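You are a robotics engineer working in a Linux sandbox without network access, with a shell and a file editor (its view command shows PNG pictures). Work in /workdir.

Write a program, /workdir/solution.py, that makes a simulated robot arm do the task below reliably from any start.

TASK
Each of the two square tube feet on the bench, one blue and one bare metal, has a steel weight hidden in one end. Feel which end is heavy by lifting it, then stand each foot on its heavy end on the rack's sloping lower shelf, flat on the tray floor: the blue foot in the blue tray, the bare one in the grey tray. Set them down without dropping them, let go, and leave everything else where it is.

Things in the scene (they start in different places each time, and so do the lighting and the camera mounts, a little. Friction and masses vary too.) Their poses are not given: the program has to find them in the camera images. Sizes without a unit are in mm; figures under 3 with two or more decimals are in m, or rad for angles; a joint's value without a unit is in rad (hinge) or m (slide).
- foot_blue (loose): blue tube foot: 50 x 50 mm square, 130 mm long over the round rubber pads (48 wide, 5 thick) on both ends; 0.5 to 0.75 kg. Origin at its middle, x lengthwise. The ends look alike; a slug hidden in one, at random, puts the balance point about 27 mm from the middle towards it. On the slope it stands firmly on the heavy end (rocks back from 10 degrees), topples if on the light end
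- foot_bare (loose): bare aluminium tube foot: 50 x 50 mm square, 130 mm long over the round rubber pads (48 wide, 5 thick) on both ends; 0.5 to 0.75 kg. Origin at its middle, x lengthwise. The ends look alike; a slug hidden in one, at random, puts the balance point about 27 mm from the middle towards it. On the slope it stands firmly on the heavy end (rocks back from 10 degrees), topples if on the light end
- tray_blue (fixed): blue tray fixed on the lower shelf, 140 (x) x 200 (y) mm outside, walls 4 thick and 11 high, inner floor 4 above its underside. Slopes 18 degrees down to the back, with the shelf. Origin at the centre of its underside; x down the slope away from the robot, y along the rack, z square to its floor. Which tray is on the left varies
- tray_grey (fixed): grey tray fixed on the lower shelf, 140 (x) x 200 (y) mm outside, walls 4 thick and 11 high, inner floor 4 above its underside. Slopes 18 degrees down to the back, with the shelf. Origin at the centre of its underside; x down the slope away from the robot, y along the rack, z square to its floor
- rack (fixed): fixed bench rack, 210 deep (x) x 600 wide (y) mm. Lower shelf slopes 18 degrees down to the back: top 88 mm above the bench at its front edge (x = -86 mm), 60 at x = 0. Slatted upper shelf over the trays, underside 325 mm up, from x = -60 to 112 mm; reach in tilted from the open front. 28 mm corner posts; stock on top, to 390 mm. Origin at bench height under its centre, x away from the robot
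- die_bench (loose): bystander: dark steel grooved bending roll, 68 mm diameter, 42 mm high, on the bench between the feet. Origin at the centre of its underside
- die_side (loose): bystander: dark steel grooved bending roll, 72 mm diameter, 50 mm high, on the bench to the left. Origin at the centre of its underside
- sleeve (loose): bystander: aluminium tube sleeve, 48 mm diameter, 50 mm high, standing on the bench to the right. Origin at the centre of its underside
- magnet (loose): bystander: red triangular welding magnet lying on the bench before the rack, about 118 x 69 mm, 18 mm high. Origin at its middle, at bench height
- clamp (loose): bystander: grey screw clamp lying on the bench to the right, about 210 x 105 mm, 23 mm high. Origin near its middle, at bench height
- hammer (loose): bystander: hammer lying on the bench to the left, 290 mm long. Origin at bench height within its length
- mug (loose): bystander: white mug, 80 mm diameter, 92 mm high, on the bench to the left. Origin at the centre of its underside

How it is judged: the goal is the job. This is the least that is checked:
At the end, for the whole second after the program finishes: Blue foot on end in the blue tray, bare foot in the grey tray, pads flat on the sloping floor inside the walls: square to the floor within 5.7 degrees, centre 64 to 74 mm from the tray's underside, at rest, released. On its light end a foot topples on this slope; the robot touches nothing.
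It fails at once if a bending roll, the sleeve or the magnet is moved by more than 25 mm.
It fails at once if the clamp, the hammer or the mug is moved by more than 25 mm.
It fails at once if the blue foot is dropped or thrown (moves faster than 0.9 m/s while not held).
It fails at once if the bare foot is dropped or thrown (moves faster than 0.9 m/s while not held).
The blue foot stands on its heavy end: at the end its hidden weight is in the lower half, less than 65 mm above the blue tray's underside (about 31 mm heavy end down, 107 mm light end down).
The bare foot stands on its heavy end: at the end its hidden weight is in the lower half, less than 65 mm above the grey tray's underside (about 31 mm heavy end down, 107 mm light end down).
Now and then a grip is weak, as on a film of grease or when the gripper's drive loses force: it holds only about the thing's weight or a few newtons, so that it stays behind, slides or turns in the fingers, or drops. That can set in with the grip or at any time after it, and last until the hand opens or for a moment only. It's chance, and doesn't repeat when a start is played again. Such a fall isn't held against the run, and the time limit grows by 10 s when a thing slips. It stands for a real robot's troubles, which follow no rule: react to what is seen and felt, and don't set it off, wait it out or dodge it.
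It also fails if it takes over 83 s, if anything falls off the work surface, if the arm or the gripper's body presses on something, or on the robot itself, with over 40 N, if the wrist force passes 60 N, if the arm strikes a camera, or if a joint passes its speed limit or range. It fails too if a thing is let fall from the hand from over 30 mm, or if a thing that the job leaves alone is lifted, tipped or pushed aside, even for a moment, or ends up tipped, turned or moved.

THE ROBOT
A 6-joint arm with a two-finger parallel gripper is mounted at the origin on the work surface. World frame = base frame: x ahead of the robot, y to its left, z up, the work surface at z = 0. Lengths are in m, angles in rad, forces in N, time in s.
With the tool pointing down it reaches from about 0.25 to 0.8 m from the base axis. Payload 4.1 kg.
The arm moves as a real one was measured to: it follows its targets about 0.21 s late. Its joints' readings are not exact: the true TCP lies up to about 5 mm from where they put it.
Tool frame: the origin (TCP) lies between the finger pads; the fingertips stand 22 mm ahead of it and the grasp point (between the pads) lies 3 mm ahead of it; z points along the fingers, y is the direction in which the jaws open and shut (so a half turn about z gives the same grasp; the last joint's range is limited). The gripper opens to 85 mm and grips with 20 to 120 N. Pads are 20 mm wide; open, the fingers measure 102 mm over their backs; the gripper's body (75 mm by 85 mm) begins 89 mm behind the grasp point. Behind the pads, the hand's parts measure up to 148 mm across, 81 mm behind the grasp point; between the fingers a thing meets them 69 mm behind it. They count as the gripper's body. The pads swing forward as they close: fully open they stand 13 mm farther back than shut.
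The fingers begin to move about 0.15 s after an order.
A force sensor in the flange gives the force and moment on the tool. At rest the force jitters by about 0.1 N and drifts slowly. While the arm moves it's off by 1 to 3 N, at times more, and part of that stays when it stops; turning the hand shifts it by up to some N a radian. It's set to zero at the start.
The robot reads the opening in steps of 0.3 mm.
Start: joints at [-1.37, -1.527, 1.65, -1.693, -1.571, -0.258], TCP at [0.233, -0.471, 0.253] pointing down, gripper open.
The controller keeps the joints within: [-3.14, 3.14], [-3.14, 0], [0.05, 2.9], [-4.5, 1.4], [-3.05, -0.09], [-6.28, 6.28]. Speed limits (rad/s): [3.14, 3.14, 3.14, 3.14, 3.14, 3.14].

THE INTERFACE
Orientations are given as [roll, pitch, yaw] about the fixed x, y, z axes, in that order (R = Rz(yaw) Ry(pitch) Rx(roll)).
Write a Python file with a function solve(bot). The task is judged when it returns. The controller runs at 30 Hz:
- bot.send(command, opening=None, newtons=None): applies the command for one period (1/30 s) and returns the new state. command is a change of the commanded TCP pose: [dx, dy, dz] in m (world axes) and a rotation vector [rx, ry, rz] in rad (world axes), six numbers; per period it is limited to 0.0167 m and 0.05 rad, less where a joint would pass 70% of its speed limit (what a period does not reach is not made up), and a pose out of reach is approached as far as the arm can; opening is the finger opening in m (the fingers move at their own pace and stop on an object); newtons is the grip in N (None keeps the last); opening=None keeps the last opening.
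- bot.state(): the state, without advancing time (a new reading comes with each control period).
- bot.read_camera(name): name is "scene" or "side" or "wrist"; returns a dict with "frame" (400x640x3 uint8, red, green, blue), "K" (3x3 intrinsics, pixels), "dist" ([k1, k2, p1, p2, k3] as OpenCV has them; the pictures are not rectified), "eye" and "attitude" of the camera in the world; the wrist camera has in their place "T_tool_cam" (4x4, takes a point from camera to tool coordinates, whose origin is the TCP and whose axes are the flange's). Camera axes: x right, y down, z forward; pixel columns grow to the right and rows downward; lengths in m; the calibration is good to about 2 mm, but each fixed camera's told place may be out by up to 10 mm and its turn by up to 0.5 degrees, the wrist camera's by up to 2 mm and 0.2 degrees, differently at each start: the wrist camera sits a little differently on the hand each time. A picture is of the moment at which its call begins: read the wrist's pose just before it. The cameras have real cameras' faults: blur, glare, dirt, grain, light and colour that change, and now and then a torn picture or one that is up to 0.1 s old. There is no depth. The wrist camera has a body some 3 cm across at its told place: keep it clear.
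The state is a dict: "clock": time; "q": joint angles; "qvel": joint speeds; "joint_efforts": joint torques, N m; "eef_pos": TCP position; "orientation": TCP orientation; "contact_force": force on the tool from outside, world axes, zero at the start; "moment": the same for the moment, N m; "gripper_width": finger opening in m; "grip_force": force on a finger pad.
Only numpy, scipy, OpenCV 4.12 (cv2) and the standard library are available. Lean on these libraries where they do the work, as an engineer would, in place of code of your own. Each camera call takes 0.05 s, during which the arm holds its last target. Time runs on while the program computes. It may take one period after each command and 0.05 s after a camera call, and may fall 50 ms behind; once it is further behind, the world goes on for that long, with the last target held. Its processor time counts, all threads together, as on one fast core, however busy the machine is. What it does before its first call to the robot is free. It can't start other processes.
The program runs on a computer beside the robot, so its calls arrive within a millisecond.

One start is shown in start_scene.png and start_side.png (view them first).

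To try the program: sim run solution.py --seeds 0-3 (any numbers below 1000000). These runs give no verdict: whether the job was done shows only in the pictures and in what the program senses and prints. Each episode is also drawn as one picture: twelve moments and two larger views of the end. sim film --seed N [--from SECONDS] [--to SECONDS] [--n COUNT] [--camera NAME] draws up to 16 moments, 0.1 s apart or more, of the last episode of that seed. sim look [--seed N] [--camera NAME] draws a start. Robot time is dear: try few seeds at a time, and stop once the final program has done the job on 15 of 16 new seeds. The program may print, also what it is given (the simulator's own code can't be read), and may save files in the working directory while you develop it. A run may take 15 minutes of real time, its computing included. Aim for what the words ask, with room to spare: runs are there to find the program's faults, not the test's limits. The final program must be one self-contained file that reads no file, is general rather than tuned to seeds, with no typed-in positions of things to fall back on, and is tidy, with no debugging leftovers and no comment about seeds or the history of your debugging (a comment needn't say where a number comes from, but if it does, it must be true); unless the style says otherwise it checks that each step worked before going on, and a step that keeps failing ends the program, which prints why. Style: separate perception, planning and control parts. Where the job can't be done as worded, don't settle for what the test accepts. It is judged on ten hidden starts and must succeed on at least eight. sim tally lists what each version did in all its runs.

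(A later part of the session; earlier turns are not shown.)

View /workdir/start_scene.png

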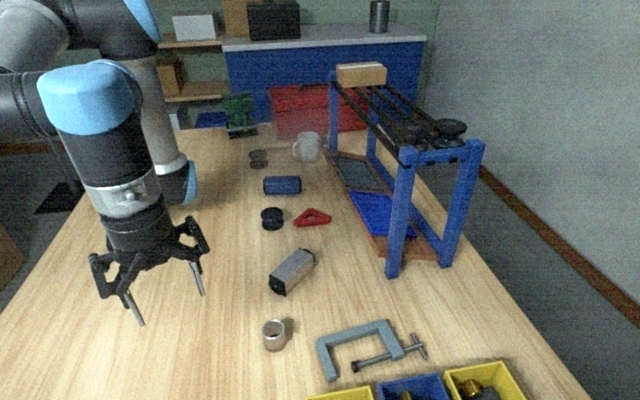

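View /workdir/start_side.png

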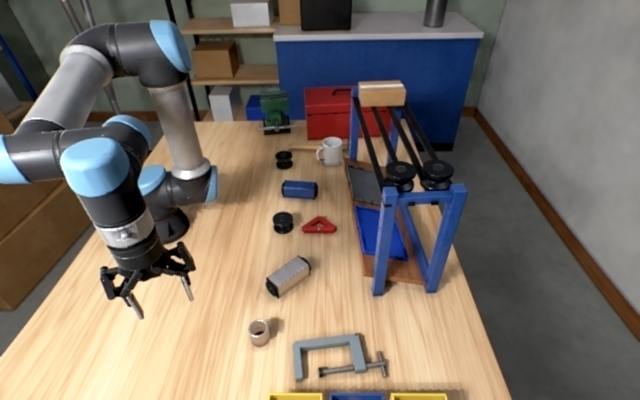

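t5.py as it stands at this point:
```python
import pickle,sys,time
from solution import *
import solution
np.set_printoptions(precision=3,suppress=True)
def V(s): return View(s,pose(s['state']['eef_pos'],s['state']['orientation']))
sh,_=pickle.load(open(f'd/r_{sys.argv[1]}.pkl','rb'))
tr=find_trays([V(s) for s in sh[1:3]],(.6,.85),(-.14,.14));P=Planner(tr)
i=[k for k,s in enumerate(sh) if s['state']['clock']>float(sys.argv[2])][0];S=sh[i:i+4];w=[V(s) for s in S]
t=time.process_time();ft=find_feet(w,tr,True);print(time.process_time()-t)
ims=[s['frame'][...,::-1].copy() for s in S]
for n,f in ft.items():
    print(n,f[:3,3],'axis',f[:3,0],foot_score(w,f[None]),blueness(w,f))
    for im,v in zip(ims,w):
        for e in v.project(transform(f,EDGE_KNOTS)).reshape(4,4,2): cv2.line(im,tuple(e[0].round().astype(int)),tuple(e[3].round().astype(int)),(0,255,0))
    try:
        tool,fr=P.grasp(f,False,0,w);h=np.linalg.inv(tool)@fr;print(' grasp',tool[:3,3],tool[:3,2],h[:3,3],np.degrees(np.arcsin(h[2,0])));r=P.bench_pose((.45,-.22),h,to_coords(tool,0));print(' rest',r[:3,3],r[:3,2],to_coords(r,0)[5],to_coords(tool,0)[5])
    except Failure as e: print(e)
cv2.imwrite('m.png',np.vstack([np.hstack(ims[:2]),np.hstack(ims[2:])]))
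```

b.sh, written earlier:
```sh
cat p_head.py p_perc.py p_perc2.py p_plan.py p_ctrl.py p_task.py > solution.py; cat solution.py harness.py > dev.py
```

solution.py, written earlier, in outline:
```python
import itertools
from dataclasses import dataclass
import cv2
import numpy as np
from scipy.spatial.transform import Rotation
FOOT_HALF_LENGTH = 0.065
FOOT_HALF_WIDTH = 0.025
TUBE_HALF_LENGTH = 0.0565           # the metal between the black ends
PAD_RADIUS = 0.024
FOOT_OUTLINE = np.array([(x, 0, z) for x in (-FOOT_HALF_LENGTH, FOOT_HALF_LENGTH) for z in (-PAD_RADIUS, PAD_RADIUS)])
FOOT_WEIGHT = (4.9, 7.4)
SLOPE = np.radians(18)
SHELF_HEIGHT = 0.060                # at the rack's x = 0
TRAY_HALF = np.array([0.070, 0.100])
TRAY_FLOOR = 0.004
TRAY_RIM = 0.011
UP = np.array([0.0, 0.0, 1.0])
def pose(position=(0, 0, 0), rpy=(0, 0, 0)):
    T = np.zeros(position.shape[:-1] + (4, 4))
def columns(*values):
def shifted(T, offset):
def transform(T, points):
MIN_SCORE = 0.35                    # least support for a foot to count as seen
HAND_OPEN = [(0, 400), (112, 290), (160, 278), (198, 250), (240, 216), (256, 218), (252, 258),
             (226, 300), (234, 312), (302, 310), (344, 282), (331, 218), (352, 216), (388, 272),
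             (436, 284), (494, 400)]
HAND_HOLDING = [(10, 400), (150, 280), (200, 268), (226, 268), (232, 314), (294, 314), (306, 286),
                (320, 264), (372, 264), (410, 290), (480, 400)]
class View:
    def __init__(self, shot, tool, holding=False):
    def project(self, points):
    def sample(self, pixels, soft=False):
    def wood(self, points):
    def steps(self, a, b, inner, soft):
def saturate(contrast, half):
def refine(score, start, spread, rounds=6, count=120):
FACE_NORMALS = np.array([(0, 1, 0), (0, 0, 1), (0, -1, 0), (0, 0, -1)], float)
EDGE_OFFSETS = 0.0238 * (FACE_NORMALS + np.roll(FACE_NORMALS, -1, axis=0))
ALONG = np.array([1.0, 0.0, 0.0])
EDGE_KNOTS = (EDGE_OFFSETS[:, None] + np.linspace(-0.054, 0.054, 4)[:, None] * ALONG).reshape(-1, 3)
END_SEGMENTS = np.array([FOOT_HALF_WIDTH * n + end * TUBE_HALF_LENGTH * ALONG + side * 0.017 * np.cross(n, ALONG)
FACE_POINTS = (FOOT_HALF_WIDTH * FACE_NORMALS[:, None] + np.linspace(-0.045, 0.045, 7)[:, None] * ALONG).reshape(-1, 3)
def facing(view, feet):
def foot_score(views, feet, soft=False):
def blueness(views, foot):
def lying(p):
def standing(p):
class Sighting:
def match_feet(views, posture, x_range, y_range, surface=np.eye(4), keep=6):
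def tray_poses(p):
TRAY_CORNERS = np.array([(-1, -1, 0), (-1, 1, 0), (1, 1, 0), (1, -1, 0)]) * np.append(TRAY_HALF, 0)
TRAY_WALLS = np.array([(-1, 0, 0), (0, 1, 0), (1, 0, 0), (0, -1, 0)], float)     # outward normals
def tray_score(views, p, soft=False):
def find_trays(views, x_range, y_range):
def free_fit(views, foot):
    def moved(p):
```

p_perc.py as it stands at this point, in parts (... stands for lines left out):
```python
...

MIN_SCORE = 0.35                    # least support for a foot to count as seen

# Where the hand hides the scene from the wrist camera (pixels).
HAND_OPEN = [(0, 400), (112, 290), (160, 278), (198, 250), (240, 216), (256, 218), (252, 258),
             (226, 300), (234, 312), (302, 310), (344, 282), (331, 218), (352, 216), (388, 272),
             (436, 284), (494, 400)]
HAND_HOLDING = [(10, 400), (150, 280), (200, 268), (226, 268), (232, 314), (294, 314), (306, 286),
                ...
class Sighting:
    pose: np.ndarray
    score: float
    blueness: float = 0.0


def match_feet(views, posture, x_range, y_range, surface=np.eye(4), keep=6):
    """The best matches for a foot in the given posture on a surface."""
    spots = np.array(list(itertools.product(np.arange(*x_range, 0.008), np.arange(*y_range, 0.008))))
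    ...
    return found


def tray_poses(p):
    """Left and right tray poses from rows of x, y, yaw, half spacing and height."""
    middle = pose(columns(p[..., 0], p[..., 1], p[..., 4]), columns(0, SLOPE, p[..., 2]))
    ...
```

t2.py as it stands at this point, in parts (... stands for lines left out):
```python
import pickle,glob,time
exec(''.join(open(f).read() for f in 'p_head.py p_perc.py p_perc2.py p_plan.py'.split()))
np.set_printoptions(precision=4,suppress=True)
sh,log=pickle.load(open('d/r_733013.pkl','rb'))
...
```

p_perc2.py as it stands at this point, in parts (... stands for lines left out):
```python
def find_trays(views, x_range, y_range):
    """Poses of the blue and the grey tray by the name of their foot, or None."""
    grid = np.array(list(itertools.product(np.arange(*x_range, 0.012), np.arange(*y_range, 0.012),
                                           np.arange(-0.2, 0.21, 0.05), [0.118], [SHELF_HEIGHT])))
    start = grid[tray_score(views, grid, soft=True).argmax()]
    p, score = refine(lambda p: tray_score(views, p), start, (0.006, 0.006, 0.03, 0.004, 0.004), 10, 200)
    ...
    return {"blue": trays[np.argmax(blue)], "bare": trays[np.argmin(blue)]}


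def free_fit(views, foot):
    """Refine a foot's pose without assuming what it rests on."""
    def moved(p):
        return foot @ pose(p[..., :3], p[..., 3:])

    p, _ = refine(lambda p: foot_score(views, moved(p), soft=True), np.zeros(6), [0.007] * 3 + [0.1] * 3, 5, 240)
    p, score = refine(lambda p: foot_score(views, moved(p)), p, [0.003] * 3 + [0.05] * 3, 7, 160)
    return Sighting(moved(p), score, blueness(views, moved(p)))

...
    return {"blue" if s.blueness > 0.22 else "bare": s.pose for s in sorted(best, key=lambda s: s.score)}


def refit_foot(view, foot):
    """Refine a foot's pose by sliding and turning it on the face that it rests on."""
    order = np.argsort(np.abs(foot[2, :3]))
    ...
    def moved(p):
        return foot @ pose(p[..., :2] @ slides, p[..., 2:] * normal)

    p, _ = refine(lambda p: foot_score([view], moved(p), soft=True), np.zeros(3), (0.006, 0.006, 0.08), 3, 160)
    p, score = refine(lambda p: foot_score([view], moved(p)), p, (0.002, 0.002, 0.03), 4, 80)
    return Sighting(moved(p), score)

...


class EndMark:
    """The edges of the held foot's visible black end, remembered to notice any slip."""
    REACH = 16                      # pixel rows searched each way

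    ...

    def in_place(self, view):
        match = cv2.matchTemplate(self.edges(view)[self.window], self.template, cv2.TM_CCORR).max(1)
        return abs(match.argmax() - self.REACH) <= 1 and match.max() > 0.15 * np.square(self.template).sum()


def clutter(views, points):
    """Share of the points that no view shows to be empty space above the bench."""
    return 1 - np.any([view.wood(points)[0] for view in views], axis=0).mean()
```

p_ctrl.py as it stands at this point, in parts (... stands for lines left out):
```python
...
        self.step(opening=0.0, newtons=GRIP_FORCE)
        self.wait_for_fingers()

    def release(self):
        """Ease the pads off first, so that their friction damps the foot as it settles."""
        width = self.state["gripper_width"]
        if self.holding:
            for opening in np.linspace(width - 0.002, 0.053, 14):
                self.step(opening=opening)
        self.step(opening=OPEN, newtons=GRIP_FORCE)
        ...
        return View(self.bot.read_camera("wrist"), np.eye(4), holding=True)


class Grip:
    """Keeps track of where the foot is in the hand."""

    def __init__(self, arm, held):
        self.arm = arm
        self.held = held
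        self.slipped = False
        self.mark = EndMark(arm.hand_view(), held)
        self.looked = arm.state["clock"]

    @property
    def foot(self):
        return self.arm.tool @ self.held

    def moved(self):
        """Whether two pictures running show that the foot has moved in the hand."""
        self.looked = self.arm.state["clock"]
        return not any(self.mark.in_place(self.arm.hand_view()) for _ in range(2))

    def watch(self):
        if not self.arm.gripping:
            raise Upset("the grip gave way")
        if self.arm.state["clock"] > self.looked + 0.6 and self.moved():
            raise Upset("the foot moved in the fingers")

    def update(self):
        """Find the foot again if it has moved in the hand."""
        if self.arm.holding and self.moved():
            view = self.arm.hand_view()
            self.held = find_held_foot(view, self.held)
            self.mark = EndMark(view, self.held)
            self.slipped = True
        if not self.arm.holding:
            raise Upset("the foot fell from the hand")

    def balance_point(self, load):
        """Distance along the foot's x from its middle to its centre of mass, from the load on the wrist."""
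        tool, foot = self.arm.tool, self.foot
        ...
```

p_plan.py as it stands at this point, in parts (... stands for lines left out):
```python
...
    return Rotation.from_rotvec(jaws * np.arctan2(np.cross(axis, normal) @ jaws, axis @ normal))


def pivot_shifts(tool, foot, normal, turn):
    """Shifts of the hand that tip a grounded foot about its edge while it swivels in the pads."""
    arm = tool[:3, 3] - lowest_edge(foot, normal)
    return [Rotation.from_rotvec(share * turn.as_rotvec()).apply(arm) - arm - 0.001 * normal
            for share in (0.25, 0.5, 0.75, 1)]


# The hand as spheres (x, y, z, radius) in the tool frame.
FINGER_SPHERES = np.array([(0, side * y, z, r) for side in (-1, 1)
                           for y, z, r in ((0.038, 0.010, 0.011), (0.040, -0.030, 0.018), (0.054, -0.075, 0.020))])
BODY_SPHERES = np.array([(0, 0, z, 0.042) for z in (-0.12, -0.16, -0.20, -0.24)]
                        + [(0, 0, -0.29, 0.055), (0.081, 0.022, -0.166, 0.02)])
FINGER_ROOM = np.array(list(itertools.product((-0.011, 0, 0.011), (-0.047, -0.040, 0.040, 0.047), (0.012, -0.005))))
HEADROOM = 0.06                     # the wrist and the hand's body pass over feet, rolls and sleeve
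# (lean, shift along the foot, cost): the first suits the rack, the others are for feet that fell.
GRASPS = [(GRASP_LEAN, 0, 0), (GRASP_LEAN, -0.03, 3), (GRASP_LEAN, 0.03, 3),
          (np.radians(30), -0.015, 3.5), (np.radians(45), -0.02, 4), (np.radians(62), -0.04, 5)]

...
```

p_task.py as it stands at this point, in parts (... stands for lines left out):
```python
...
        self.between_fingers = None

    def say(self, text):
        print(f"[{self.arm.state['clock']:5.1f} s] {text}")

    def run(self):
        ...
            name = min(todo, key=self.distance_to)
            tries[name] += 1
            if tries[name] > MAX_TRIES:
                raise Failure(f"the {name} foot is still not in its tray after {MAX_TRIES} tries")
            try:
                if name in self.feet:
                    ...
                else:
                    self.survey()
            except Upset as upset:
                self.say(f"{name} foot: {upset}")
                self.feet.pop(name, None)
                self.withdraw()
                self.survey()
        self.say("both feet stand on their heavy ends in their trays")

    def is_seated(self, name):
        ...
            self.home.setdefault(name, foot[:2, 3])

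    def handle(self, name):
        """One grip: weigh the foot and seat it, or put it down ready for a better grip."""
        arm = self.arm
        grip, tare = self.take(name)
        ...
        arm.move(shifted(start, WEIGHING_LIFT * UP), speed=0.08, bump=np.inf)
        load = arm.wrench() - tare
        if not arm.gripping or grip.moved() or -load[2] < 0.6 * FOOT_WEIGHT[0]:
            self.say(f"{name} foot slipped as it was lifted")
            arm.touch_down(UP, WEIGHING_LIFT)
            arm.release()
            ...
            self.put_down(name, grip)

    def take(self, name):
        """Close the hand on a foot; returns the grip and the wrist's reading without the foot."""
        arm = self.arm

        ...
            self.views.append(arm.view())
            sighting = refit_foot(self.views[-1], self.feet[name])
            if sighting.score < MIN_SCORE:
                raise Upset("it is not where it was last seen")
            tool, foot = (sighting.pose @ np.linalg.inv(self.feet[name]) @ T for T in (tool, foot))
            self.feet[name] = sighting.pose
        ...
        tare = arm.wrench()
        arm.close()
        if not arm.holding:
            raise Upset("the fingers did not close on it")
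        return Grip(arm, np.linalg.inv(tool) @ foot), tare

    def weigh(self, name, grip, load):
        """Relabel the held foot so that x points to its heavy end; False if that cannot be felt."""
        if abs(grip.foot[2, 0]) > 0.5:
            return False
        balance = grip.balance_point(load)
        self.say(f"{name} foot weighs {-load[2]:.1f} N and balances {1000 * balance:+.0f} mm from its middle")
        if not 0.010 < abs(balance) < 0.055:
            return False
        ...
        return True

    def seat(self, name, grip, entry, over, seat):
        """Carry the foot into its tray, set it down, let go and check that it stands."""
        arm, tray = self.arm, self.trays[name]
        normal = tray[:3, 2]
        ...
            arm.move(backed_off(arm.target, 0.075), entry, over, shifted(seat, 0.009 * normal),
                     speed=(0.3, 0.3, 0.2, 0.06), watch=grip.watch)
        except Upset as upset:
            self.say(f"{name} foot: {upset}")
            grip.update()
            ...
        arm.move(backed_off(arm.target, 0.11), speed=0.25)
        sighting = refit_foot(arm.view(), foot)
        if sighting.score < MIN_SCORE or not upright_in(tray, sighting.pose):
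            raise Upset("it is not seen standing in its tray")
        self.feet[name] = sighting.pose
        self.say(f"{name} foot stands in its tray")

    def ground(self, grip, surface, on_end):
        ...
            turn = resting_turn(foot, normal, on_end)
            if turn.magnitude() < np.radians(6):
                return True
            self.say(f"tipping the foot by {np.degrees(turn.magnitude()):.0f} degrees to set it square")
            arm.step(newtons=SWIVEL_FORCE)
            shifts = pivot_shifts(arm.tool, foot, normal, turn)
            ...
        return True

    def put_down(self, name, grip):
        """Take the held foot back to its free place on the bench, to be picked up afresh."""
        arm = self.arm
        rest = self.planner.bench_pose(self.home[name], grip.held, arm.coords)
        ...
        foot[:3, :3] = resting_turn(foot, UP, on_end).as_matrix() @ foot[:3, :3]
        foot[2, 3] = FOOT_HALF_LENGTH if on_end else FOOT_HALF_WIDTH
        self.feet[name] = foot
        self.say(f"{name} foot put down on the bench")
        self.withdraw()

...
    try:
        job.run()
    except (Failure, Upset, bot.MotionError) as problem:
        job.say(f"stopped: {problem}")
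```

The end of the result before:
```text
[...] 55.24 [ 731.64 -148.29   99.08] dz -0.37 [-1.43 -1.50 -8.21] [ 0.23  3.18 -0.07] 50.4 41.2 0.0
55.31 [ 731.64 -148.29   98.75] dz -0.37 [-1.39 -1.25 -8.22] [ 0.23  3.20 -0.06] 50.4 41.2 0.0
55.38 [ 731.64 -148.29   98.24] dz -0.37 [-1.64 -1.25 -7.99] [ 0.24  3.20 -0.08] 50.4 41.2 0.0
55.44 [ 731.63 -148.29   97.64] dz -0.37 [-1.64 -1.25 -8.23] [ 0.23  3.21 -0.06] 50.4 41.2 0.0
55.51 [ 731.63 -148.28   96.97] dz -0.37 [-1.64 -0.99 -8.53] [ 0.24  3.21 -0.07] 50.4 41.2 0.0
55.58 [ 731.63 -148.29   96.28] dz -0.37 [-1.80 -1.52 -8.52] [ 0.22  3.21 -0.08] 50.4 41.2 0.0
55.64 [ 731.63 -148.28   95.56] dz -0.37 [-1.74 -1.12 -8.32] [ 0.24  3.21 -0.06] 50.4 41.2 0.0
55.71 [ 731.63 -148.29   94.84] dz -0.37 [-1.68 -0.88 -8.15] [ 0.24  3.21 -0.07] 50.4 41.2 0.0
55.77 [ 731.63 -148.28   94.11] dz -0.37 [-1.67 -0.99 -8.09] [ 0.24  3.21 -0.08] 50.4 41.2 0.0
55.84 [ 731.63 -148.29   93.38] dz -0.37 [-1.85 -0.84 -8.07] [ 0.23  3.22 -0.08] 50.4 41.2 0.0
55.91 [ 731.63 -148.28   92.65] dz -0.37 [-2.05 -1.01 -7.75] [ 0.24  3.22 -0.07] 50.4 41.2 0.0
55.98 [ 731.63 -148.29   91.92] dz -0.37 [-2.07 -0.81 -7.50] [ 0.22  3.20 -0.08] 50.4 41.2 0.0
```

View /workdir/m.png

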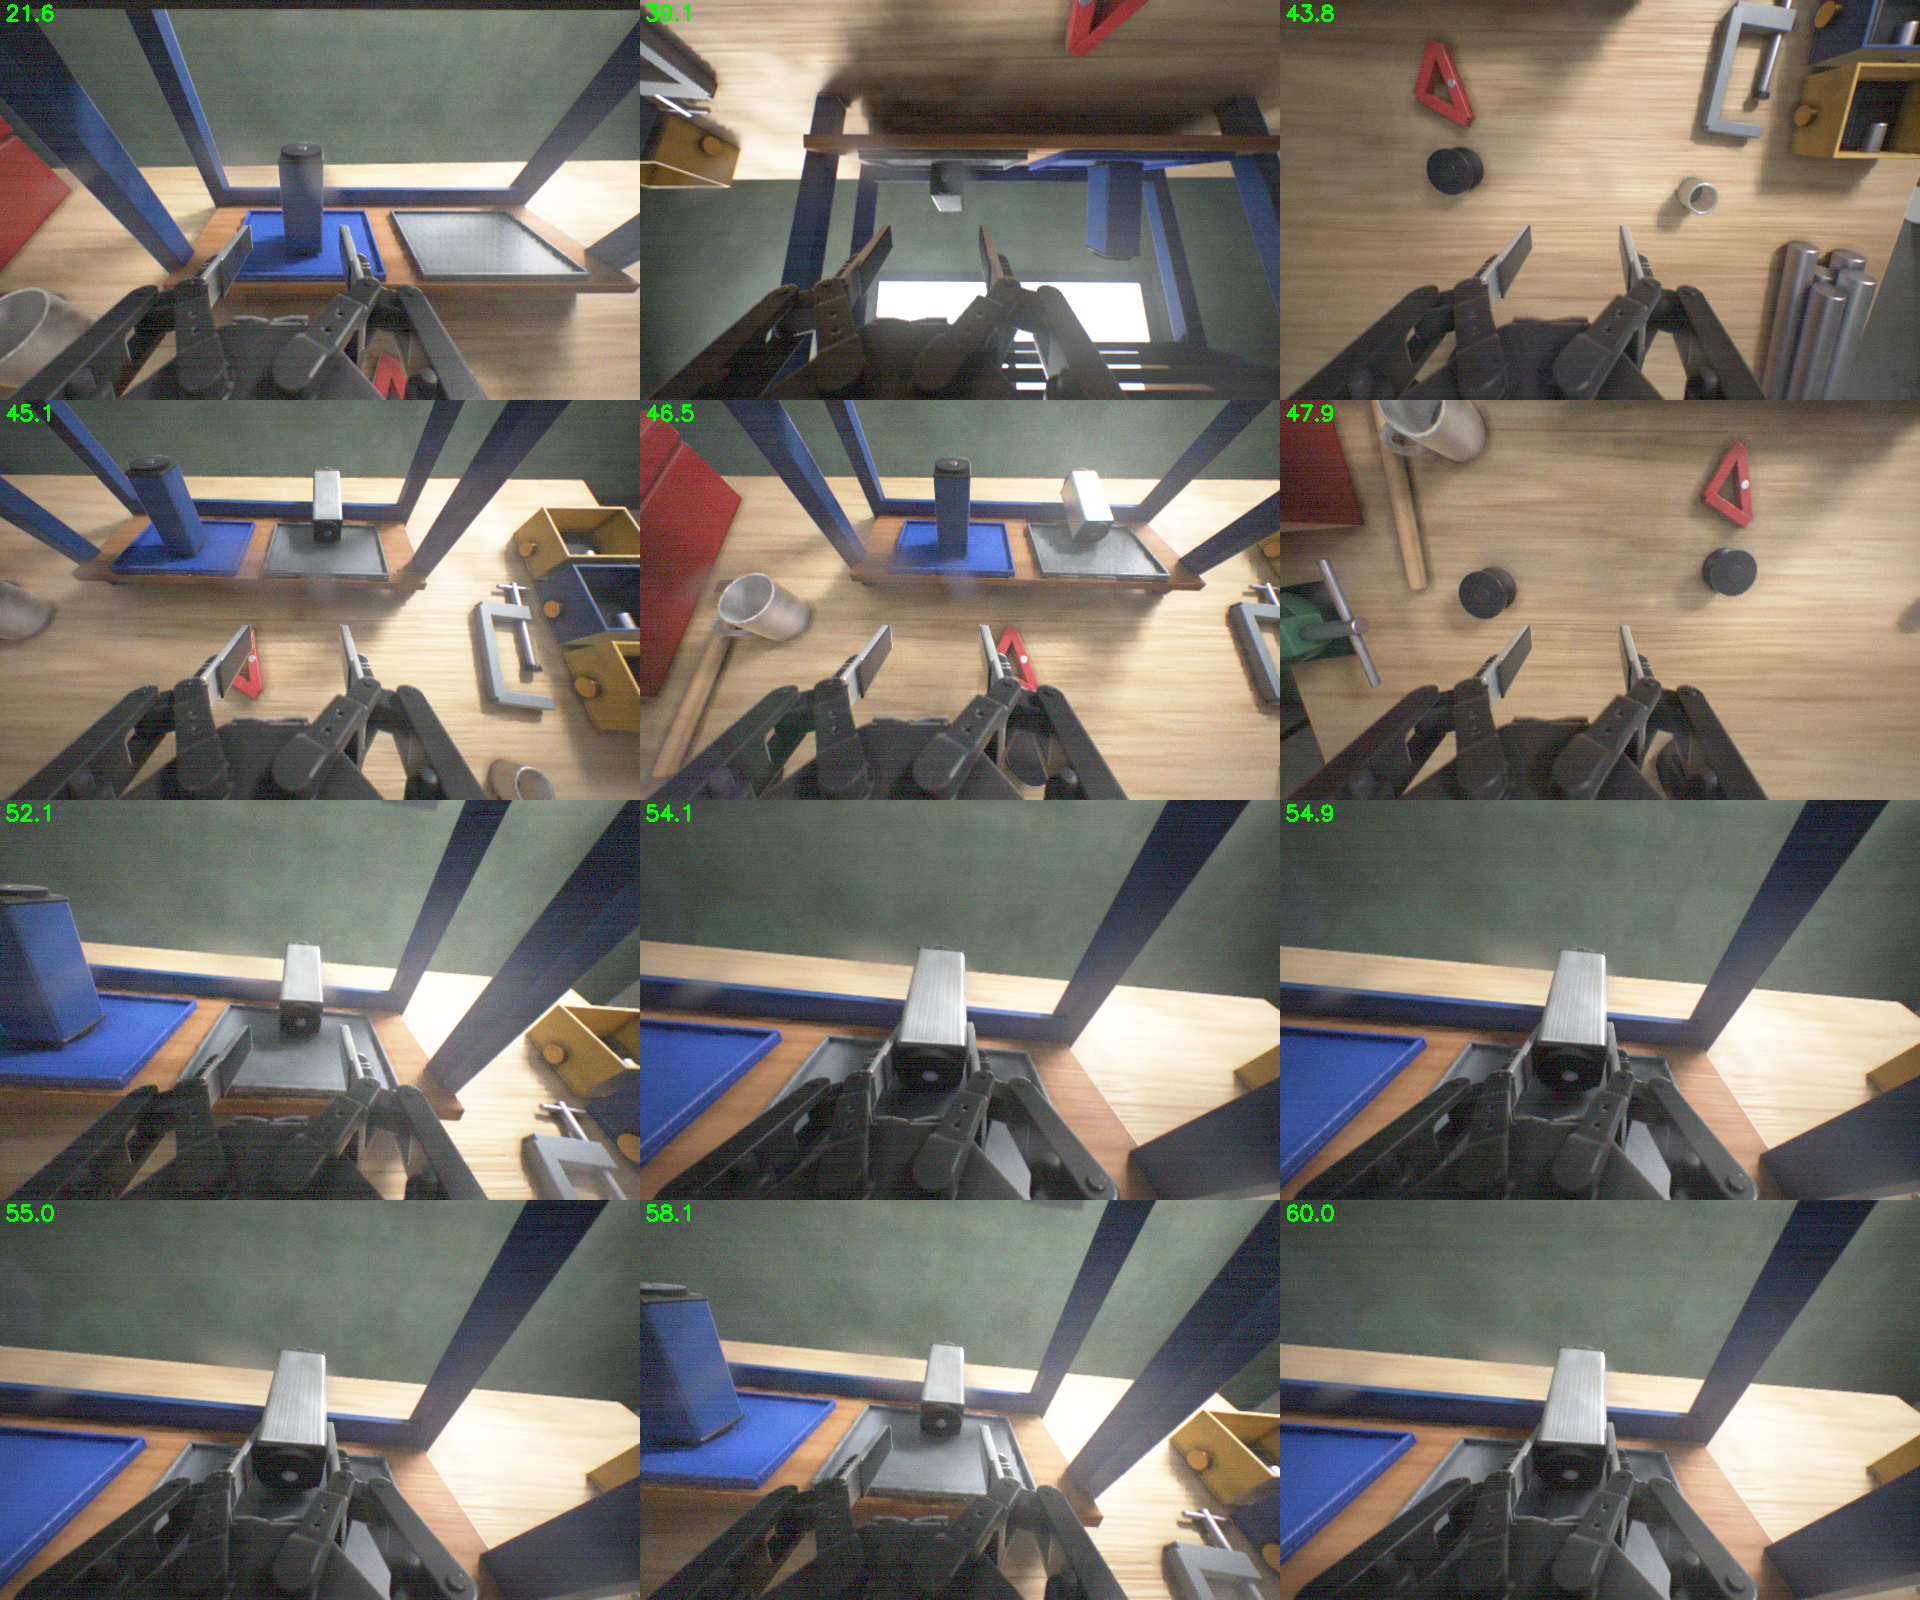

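```bash
cd /workdir; python3 - <<'E'
s=open('p_perc.py').read()
s=s[:s.index("def match_feet")]+'''class Changes:
    """Where a round of pictures differs from an earlier round taken from the same places."""

    def __init__(self, views, earlier):
        self.views = views
        self.maps = []
        for now, then in zip(views, earlier):
            difference = (now.soft - then.soft)[..., :3]
            difference -= np.median(difference[:220:4, ::4], axis=(0, 1))
            self.maps.append(saturate(np.linalg.norm(difference, axis=2) - 0.05, 0.12))

    def along(self, feet):
        """How new each foot pose is, 0 to 1: the change along the half of it that changed less."""
        points = transform(feet, np.linspace(-0.05, 0.05, 6)[:, None] * ALONG)
        change, weight = 0, 1e-3
        for view, changed in zip(self.views, self.maps):
            pixels = view.project(points)
            seen = view.sample(pixels)[..., 3] > 0.99
            change = change + seen * cv2.remap(changed, pixels, None, cv2.INTER_LINEAR)
            weight = weight + seen
        return (change / weight).reshape(-1, 2, 3).mean(2).min(1)


def match_feet(views, posture, x_range, y_range, surface=np.eye(4), keep=6, changes=None):
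    """The best matches for a foot in a posture on a surface, optionally only where the scene changed."""
    spots = np.array(list(itertools.product(np.arange(*x_range, 0.008), np.arange(*y_range, 0.008))))
    middles = (surface @ posture(columns(spots[:, 0], spots[:, 1], 0)))[:, :3, 3]
    wood, seen = np.sum([view.wood(middles) for view in views], axis=0)
    spots = spots[(seen > 0) & (2 * wood <= seen)] if changes is None else spots[seen > 0]
    yaws = np.arange(0, np.pi if posture is lying else np.pi / 2, np.pi / 18)
    grid = np.column_stack([np.repeat(spots, len(yaws), axis=0), np.tile(yaws, len(spots))])
    scores = np.zeros(len(grid))
    for part in np.array_split(np.arange(len(grid)), len(grid) // 2000 + 1) if len(grid) else []:
        feet = surface @ posture(grid[part])
        new = changes.along(feet) > MIN_CHANGE if changes else np.ones(len(part), bool)
        if new.any():
            scores[part[new]] = foot_score(views, feet[new], soft=True)
    found = []
    while len(found) < keep and scores.any():
        start = grid[scores.argmax()]
        scores[np.linalg.norm(grid[:, :2] - start[:2], axis=1) < 0.025] = 0
        p, score = refine(lambda p: foot_score(views, surface @ posture(p)), start, (0.004, 0.004, 0.07), 5, 80)
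        found.append(Sighting(surface @ posture(p), score))
    return found


'''+s[s.index("def tray_poses"):]
s=s.replace("    blueness: float = 0.0\n","")
s=s.replace("\n\n# Where the hand hides","\nMIN_CHANGE = 0.45                   # least change in the pictures where a fallen foot lies\n\n# Where the hand hides")
open('p_perc.py','w').write(s)

s=open('p_perc2.py').read()
a=s.index("def free_fit");b=s.index("def refit_foot")
s=s[:a]+'''def bench_area(trays):
    """The x and y ranges in which to look for feet on the bench."""
    return (0.27, min(tray[0, 3] for tray in trays.values()) - 0.04), (-0.42, 0.42)


def apart(foot, others):
    return all(np.linalg.norm(foot[:3, 3] - other[:3, 3]) > 0.05 for other in others)


def find_feet(views, trays):
    """Poses by name of the two feet lying on the bench, or None."""
    feet = []
    for s in sorted(match_feet(views, lying, *bench_area(trays)), key=lambda s: -s.score):
        if s.score > MIN_SCORE and apart(s.pose, feet):
            feet.append(s.pose)
    colours = [blueness(views, foot) for foot in feet[:2]]
    if len(colours) < 2 or np.ptp(colours) < 0.12:
        return None
    return {"blue": feet[np.argmax(colours)], "bare": feet[np.argmin(colours)]}


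def free_fit(views, foot):
    """Refine a foot's pose without assuming what it rests on."""
    def moved(p):
        return foot @ pose(p[..., :3], p[..., 3:])

    p, _ = refine(lambda p: foot_score(views, moved(p), soft=True), np.zeros(6), [0.007] * 3 + [0.1] * 3, 5, 240)
    p, score = refine(lambda p: foot_score(views, moved(p)), p, [0.003] * 3 + [0.05] * 3, 7, 160)
    return Sighting(moved(p), score)


def find_fallen_foot(name, views, first_views, trays, others):
    """Pose of a foot that may lie or stand anywhere on the bench or the shelf, or None."""
    changes = Changes(views, first_views)
    found = match_feet(views, standing, *bench_area(trays), keep=2, changes=changes)
    for tray in trays.values():
        floor = tray @ pose(TRAY_FLOOR * UP)
        propped = floor @ pose(rpy=(0, -SLOPE, 0))          # toppled, with its top on the shelf's back rail
        found += match_feet(views, standing, (-0.045, 0.05), (-0.08, 0.08), floor, 1, changes)
        for surface in (floor, propped):
            matches = match_feet(views, lying, (-0.04, 0.11), (-0.11, 0.11), surface, 2, changes)
            found += [free_fit(views, s.pose) for s in matches if s.score > 0.7 * MIN_SCORE]
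    found = [s for s in found if changes.along(s.pose[None])[0] > MIN_CHANGE]
    found += match_feet(views, lying, *bench_area(trays), keep=4)
    for s in found:
        s.score *= apart(s.pose, others) * (1 if (blueness(views, s.pose) > 0.2) == (name == "blue") else 0.7)
    best = max(found, key=lambda s: s.score, default=None)
    return best.pose if best and best.score > MIN_SCORE else None


'''+s[b:]
s=s.replace("def refit_foot(view, foot)","def refit_foot(views, foot)").replace("foot_score([view], moved(p)","foot_score(views, moved(p)")
s=s.replace('remembered to notice any slip."""','remembered to notice a slip as it is lifted."""')
s=s.replace("match.max() > 0.15 * np.square","match.max() > 0.4 * np.square").replace("abs(match.argmax() - self.REACH) <= 1","abs(match.argmax() - self.REACH) <= 1")
s=s.replace('''    return 1 - np.any([view.wood(points)[0] for view in views], axis=0).mean()''','''    return 1 - np.any([view.wood(points)[0] for view in views], axis=0).mean() if views else 0''')
open('p_perc2.py','w').write(s)

s=open('p_ctrl.py').read()
a=s.index("class Grip");b=s.index("    def balance_point")
s=s[:a]+'''class Grip:
    """Keeps track of where the foot is in the hand."""

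    def __init__(self, arm, held):
        self.arm = arm
        self.held = held
        self.slipped = False
        self.squeeze = []           # pad force and upward wrist force, period by period, while carrying
        self.lift = []

    @property
    def foot(self):
        return self.arm.tool @ self.held

    @property
    def supported(self):
        """Whether something has taken the foot's weight off the wrist since just before it slipped."""
        return self.arm.wrench(3)[2] - np.median(self.lift[-2 * LAG:]) > 0.6 * FOOT_WEIGHT[0]

    def watch(self):
        """The pad force is very steady on a firm grip, and jumps as soon as the foot slides."""
        self.squeeze.append(self.arm.state["grip_force"])
        self.lift.append(self.arm.state["contact_force"][2])
        if not self.arm.gripping or np.ptp(self.squeeze[-3:]) > 1.3 or np.ptp(self.squeeze) > 2.5:
            raise Upset("it slipped in the fingers")

    def find(self):
        """Look where a slipped foot now is in the hand."""
        self.slipped = True
        if self.arm.holding:
            self.held = find_held_foot(self.arm.hand_view(), self.held)
            self.arm.step()
        if not self.arm.holding:
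            raise Upset("it fell from the hand")

'''+s[b:]
s=s.replace('''    def release(self):
        """Ease the pads off first, so that their friction damps the foot as it settles."""
        width = self.state["gripper_width"]
        if self.holding:
            for opening in np.linspace(width - 0.002, 0.053, 14):
''','''    def release(self):
        """Ease the pads off first, so that their friction damps the foot as it settles."""
        if self.holding:
            for opening in self.state["gripper_width"] + np.linspace(0.001, 0.0045, 9):
''')
open('p_ctrl.py','w').write(s)

s=open('p_plan.py').read()
s=s.replace('''def pivot_shifts(tool, foot, normal, turn):
    """Shifts of the hand that tip a grounded foot about its edge while it swivels in the pads."""
    arm = tool[:3, 3] - lowest_edge(foot, normal)
    return [Rotation.from_rotvec(share * turn.as_rotvec()).apply(arm) - arm - 0.001 * normal
            for share in (0.25, 0.5, 0.75, 1)]
''','''def pivot_shifts(tool, foot, normal, turn):
    """Shifts of the hand that tip a grounded foot about its edge while it swivels in the pads."""
    lever = tool[:3, 3] - lowest_edge(foot, normal)
    return [Rotation.from_rotvec(share * turn.as_rotvec()).apply(lever) - lever - 0.001 * normal
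            for share in (0.25, 0.5, 0.75, 1)]


def resting_pose(foot, surface, on_end):
    """The pose in which a foot that touches a surface comes to rest on it."""
    normal = surface[:3, 2]
    turn, edge = resting_turn(foot, normal, on_end), lowest_edge(foot, normal)
    rest = pose(edge + turn.apply(foot[:3, 3] - edge))
    rest[:3, :3] = turn.as_matrix() @ foot[:3, :3]
    height = FOOT_HALF_LENGTH if on_end else FOOT_HALF_WIDTH
    return shifted(rest, (height - (rest[:3, 3] - surface[:3, 3]) @ normal) * normal)
''')
open('p_plan.py','w').write(s)
E
cat > p_task.py <<'E'
# ---------------------------------------------------------------- TASK

SURVEY = [(0.37, -0.22, 0.0), (0.49, -0.11, 0.7), (0.49, 0.11, 0.7), (0.37, 0.22, 0.0)]     # hand x, y, pitch
WEIGHING_LIFT = 0.012
MAX_TRIES = 8


class Job:
    """Grips a foot, weighs it and seats it; whatever goes wrong, the foot is found and gripped afresh."""

    def __init__(self, bot):
        self.arm = Arm(bot)
        self.trays = self.planner = self.first_views = self.views = None
        self.feet = {}              # last known poses; x points to the heavy end once weighed
        self.home = {}              # where each foot first lay, and so where the bench is free for it
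        self.weighed = set()
        self.between_fingers = None

    def say(self, text):
        print(f"[{self.arm.state['clock']:5.1f} s] {text}")

    def run(self):
        self.find_everything()
        tries = dict.fromkeys(self.feet, 0)
        while todo := [name for name in tries if not self.is_seated(name)]:
            name = min(todo, key=self.distance_to)
            tries[name] += 1
            if tries[name] > MAX_TRIES:
                raise Failure(f"the {name} foot is still not in its tray after {MAX_TRIES} tries")
            try:
                if name not in self.feet:
                    self.find_again(name)
                else:
                    self.handle(name)
            except Upset as upset:
                self.say(f"{name} foot: {upset}")
                self.feet.pop(name, None)
                self.withdraw()
                self.find_again(name)
        self.say("both feet stand on their heavy ends in their trays")

    def is_seated(self, name):
        return name in self.feet and upright_in(self.trays[name], self.feet[name])

    def distance_to(self, name):
        return np.linalg.norm(self.feet[name][:3, 3] - self.arm.tool[:3, 3]) if name in self.feet else np.inf

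    def withdraw(self):
        """Open the hand and back it away from whatever it was near."""
        self.between_fingers = None
        if self.arm.state["gripper_width"] < OPEN - 0.003:
            self.arm.release()
        if self.arm.target[2, 3] < 0.18:
            self.arm.move(backed_off(self.arm.target), speed=0.25, bump=np.inf)

    def survey(self):
        """Take a picture from each station, starting at the nearer end of the bench."""
        order = -1 if self.arm.tool[1, 3] > 0 else 1
        views = []
        for station in SURVEY[::order]:
            self.arm.move(look_pose(*station))
            views.append(self.arm.view())
        self.views = views[::order]

    def find_everything(self):
        for _ in range(3):
            self.survey()
            self.trays = find_trays(self.views[1:3])
            self.feet = self.trays and find_feet(self.views, self.trays)
            if self.feet:
                break
        else:
            raise Failure(f"the {'feet' if self.trays else 'trays'} cannot be made out")
        self.first_views = self.views
        self.planner = Planner(self.trays)
        for name, foot in self.feet.items():
            self.home[name] = foot[:2, 3]
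            self.say(f"{name} foot at {np.round(foot[:2, 3], 3)}, its tray at {np.round(self.trays[name][:2, 3], 3)}")

    def find_again(self, name):
        """Look for a lost foot, and check that it has not knocked the other one."""
        self.survey()
        self.feet = {other: foot for other, foot in self.feet.items() if refit_foot(self.views, foot).score > MIN_SCORE}
        self.weighed &= set(self.feet)
        foot = find_fallen_foot(name, self.views, self.first_views, self.trays, self.feet.values())
        if foot is None:
            self.say(f"{name} foot not found")
        else:
            self.feet[name] = foot
            self.say(f"{name} foot found at {np.round(foot[:3, 3], 3)}")

    def handle(self, name):
        """One grip: weigh the foot and seat it, or put it down ready for a better grip."""
        arm = self.arm
        grip, tare = self.take(name)
        start = arm.target
        plain = grip.foot[2, 3] < 0.04 and np.linalg.norm(grip.held[:3, 3]) < 0.012    # mid grip on the bench
        mark = EndMark(arm.hand_view(), grip.held) if plain else None
        arm.move(shifted(start, WEIGHING_LIFT * UP), speed=0.08, bump=np.inf)
        load = arm.wrench() - tare
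        shifted_in_hand = plain and not any(mark.in_place(arm.hand_view()) for _ in range(2))
        if shifted_in_hand or not arm.gripping or -load[2] < 0.6 * FOOT_WEIGHT[0]:
            self.say(f"{name} foot slipped as it was lifted")
            arm.touch_down(UP, WEIGHING_LIFT)
            arm.release()
            return
        route = self.weigh(name, grip, load) and self.planner.seating(self.trays[name], grip.held)
        if route:
            self.seat(name, grip, *route)
        elif plain:
            arm.move(shifted(start, 0.003 * UP), speed=0.05, watch=grip.watch, caught=True)
            arm.touch_down(UP, 0.007)
            arm.release()
            self.feet[name] = start @ grip.held
            self.between_fingers = name
        else:
            self.put_down(name, grip)

    def take(self, name):
        """Close the hand on a foot; returns the grip and the wrist's reading without the foot."""
        arm, known = self.arm, self.feet[name]
        at_home = np.linalg.norm(known[:2, 3] - self.home[name]) < 0.02
        tool, foot = self.planner.grasp(known, name in self.weighed, arm.coords[5], [] if at_home else self.views)
        if self.between_fingers != name or np.linalg.norm(pose_change(arm.target, tool)[3:]) > 2.5 * GRASP_LEAN:
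            rise = [backed_off(arm.target)] if arm.target[2, 3] < 0.1 else []
            arm.move(*rise, backed_off(tool))
            sighting = refit_foot([arm.view()], known)
            if sighting.score < MIN_SCORE:
                raise Upset("it is not where it was last seen")
            tool, foot = (sighting.pose @ np.linalg.inv(known) @ T for T in (tool, foot))
            self.feet[name] = sighting.pose
        self.between_fingers = None
        arm.move(backed_off(tool, 0.03 if arm.target[2, 3] > tool[2, 3] + 0.02 else 0), tool, speed=(0.25, 0.1))
        tare = arm.wrench()
        arm.close()
        if not arm.holding:
            raise Upset("the fingers did not close on it")
        return Grip(arm, np.linalg.inv(tool) @ foot), tare

    def weigh(self, name, grip, load):
        """Relabel the held foot so that x points to its heavy end; False if that cannot be felt."""
        if abs(grip.foot[2, 0]) > 0.5:
            return False
        balance = grip.balance_point(load)
        self.say(f"{name} foot weighs {-load[2]:.1f} N and balances {1000 * balance:+.0f} mm from its middle")
        if not 0.010 < abs(balance) < 0.055:
            return False
        if balance < 0:
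            grip.held = end_for_end(grip.held)
        self.weighed.add(name)
        return True

    def seat(self, name, grip, entry, over, seat):
        """Carry the foot into its tray, set it down, let go and check that it stands."""
        arm, tray = self.arm, self.trays[name]
        floor = tray @ pose(TRAY_FLOOR * UP)
        try:
            arm.move(backed_off(arm.target, 0.075), entry, over, shifted(seat, 0.009 * floor[:3, 2]),
                     speed=(0.3, 0.3, 0.2, 0.06), watch=grip.watch)
        except Upset as upset:
            self.say(f"{name} foot: {upset}")
            grip.find()
            if not upright_in(tray, grip.foot, np.radians(30 if grip.supported else 5)):
                return self.put_down(name, grip)
        foot = self.ground(grip, floor, on_end=True)
        if foot is None:
            grip.find()
            return self.put_down(name, grip)
        arm.release()
        arm.move(backed_off(arm.target, 0.11), speed=0.25)
        sighting = refit_foot([arm.view()], foot)
        if sighting.score < MIN_SCORE or not upright_in(tray, sighting.pose):
            raise Upset("it is not seen standing in its tray")
        self.feet[name] = sighting.pose
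        self.say(f"{name} foot stands in its tray")

    def ground(self, grip, surface, on_end):
        """Lower the held foot until it rests squarely on a surface; returns its pose, None if it found no rest."""
        arm, normal = self.arm, surface[:3, 2]
        gap = (lowest_edge(grip.foot, normal) - surface[:3, 3]) @ normal
        if grip.slipped:
            arm.step(newtons=SWIVEL_FORCE)
        if gap > 0.02:
            arm.move(shifted(arm.target, (0.013 - gap) * normal), speed=0.06 if grip.slipped else 0.15)
        if not (gap < 0.02 and grip.lift and grip.supported) and not arm.touch_down(normal, np.clip(gap, 0, 0.013) + 0.014):
            return None
        foot = grip.foot
        turn = resting_turn(foot, normal, on_end)
        if turn.magnitude() > np.radians(6):
            self.say(f"tipping the foot by {np.degrees(turn.magnitude()):.0f} degrees to set it square")
            arm.step(newtons=SWIVEL_FORCE)
            shifts = pivot_shifts(arm.tool, foot, normal, turn)
            arm.move(*[shifted(arm.target, shift) for shift in shifts], speed=0.03, bump=35)
        return resting_pose(foot, surface, on_end)

    def put_down(self, name, grip):
        """Take the held foot back to its free place on the bench, to be picked up afresh."""
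        arm = self.arm
        hover = shifted(self.planner.bench_pose(self.home[name], grip.held, arm.coords), 0.06 * UP)
        hover[2, 3] = max(hover[2, 3], 0.12)
        lifted = shifted(arm.target, 0.015 * UP)
        arm.move(lifted, backed_off(lifted, 0.06), hover, speed=0.35, bump=25)
        if grip.slipped or not arm.gripping:
            grip.find()
        foot = self.ground(grip, np.eye(4), on_end=abs(grip.foot[2, 0]) > 0.75)
        if foot is None:
            grip.find()
            return
        self.feet[name] = foot
        self.say(f"{name} foot put down on the bench")
        self.withdraw()


def solve(bot):
    job = Job(bot)
    try:
        job.run()
    except (Failure, Upset, bot.MotionError) as problem:
        job.say(f"stopped: {problem}")
E
python3 - <<'E'
s=open('/workdir/p_perc2.py').read()
s=s.replace("def find_trays(views, x_range, y_range):","def find_trays(views):").replace("np.arange(*x_range, 0.012), np.arange(*y_range, 0.012),\n                                           np.arange(-0.2","np.arange(0.6, 0.85, 0.012), np.arange(-0.14, 0.14, 0.012),\n                                           np.arange(-0.2")
open('/workdir/p_perc2.py','w').write(s)
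E
sh b.sh; cat > t5.py <<'E'
import pickle,sys,time
from solution import *
np.set_printoptions(precision=3,suppress=True)
def V(s): return View(s,pose(s['state']['eef_pos'],s['state']['orientation']))
allims=[]
for a in sys.argv[1:]:
    k,t0,n=a.split(':')
    sh,_=pickle.load(open(f'd/r_{k}.pkl','rb'));first=[V(s) for s in sh[:4]]
    tr=find_trays(first[1:3]);P=Planner(tr)
    i=[k for k,s in enumerate(sh) if s['state']['clock']>float(t0)][0];S=sorted(sh[i:i+4],key=lambda s:s['state']['eef_pos'][1]);w=[V(s) for s in S]
    ims=[s['frame'][...,::-1].copy() for s in S];others=[]
    for n in n.split(','):
        t=time.process_time();f=find_fallen_foot(n,w,first,tr,others);print(a,n,'%.1f s'%(time.process_time()-t))
        if f is None: print(' none');continue
        others.append(f)
        print(' ',f[:3,3],'axis',f[:3,0],foot_score(w,f[None]),blueness(w,f),Changes(w,first).along(f[None]),upright_in(tr[n],f))
        for im,v in zip(ims,w):
            for e in v.project(transform(f,EDGE_KNOTS)).reshape(4,4,2): cv2.line(im,tuple(e[0].round().astype(int)),tuple(e[3].round().astype(int)),(0,255,0))
        try:
            tool,fr=P.grasp(f,False,0,w);h=np.linalg.inv(tool)@fr;print('  grasp',tool[:3,3],tool[:3,2],h[:3,3],np.degrees(np.arcsin(h[2,0])));r=P.bench_pose((.45,-.22),h,to_coords(tool,0));print('  rest',r[:3,3],r[:3,2],to_coords(r,0)[5],to_coords(tool,0)[5])
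        except Failure as e: print(e)
    allims.append(np.hstack([i[:260] for i in ims[:3]]))
cv2.imwrite('m.png',np.vstack(allims))
E
export OPENBLAS_NUM_THREADS=1; python3 t5.py 874368:42:bare,blue 1146909:42:blue,bare 1079315:45:bare,blue 1079315:66:bare,blue
```

View /workdir/m.png

```text
874368:42:bare,blue bare 3.9 s
  [0.701 0.086 0.13 ] axis [-0.309 -0.001 -0.951] [0.531] -0.17037661841102725 [0.678] True
  grasp [0.705 0.086 0.16 ] [ 0.857  0.001 -0.515] [-0.028 -0.     0.012] 13.000000000000004
  rest [ 0.48 -0.22  0.03] [-0.225  0.    -0.974] -1.4053082714571385e-17 0.0020595706728193286
874368:42:bare,blue blue 4.5 s
  [ 0.779 -0.14   0.047] axis [-0.6    0.587  0.544] [0.539] 0.7959148565952161 [0.742] False
the foot lies where the hand cannot get at it
1146909:42:blue,bare blue 5.3 s
  [ 0.77  -0.149  0.083] axis [ 0.999 -0.038 -0.002] [0.545] -0.08030688145746741 [0.508] False
  grasp [ 0.73  -0.147  0.088] [ 0.879 -0.087 -0.468] [ 0.014 -0.     0.038] 61.999999999999986
  rest [ 0.454 -0.216  0.105] [-0.332 -0.332 -0.883] 0.7853981633974483 0.030605754810546438
1146909:42:blue,bare bare 4.0 s
  [ 0.506 -0.426  0.025] axis [-0.975  0.221  0.   ] [0.393] -0.16163494383985338 [0.105] False
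  grasp [ 0.506 -0.426  0.03 ] [ 0.219 -0.05  -0.974] [-0.001 -0.     0.005] 13.000000000000002
  rest [ 0.45 -0.22  0.03] [ 0.225 -0.    -0.974] -2.3962609355393693e-16 -0.22238501929632437
1079315:45:bare,blue bare 1.7 s
  [ 0.436 -0.218  0.025] axis [-0.851  0.526  0.   ] [0.556] -0.07492571368493206 [0.045] False
  grasp [ 0.436 -0.218  0.03 ] [ 0.191 -0.118 -0.974] [-0.001  0.     0.005] 13.0
  rest [ 0.45 -0.22  0.03] [ 0.159 -0.159 -0.974] -0.7853981633974484 -0.5537922831129738
1079315:45:bare,blue blue 2.4 s
  [0.54  0.171 0.025] axis [0.826 0.564 0.   ] [0.4] 0.549884489402054 [0.845] False
  grasp [0.54  0.171 0.03 ] [ 0.186  0.127 -0.974] [-0.001  0.     0.005] 13.000000000000004
  rest [ 0.45 -0.22  0.03] [ 0.159  0.159 -0.974] 0.7853981633974483 0.5989854269274295
1079315:66:bare,blue bare 6.3 s
  [ 0.71  -0.076  0.13 ] axis [-0.309 -0.01  -0.951] [0.543] -0.14708145061144293 [0.677] True
  grasp [ 0.714 -0.076  0.16 ] [ 0.857 -0.022 -0.515] [-0.028 -0.     0.012] 13.000000000000002
  rest [ 0.48 -0.22  0.03] [-0.225  0.    -0.974] -1.542767630892362e-17 -0.007544006633745121
1079315:66:bare,blue blue 6.2 s
  [0.54  0.172 0.025] axis [0.831 0.556 0.   ] [0.393] 0.5313302957804314 [0.841] False
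  grasp [0.54  0.172 0.03 ] [ 0.187  0.125 -0.974] [-0.001 -0.     0.005] 13.000000000000002
  rest [ 0.45 -0.22  0.03] [ 0.159  0.159 -0.974] 0.7853981633974481 0.5894071375783522
```

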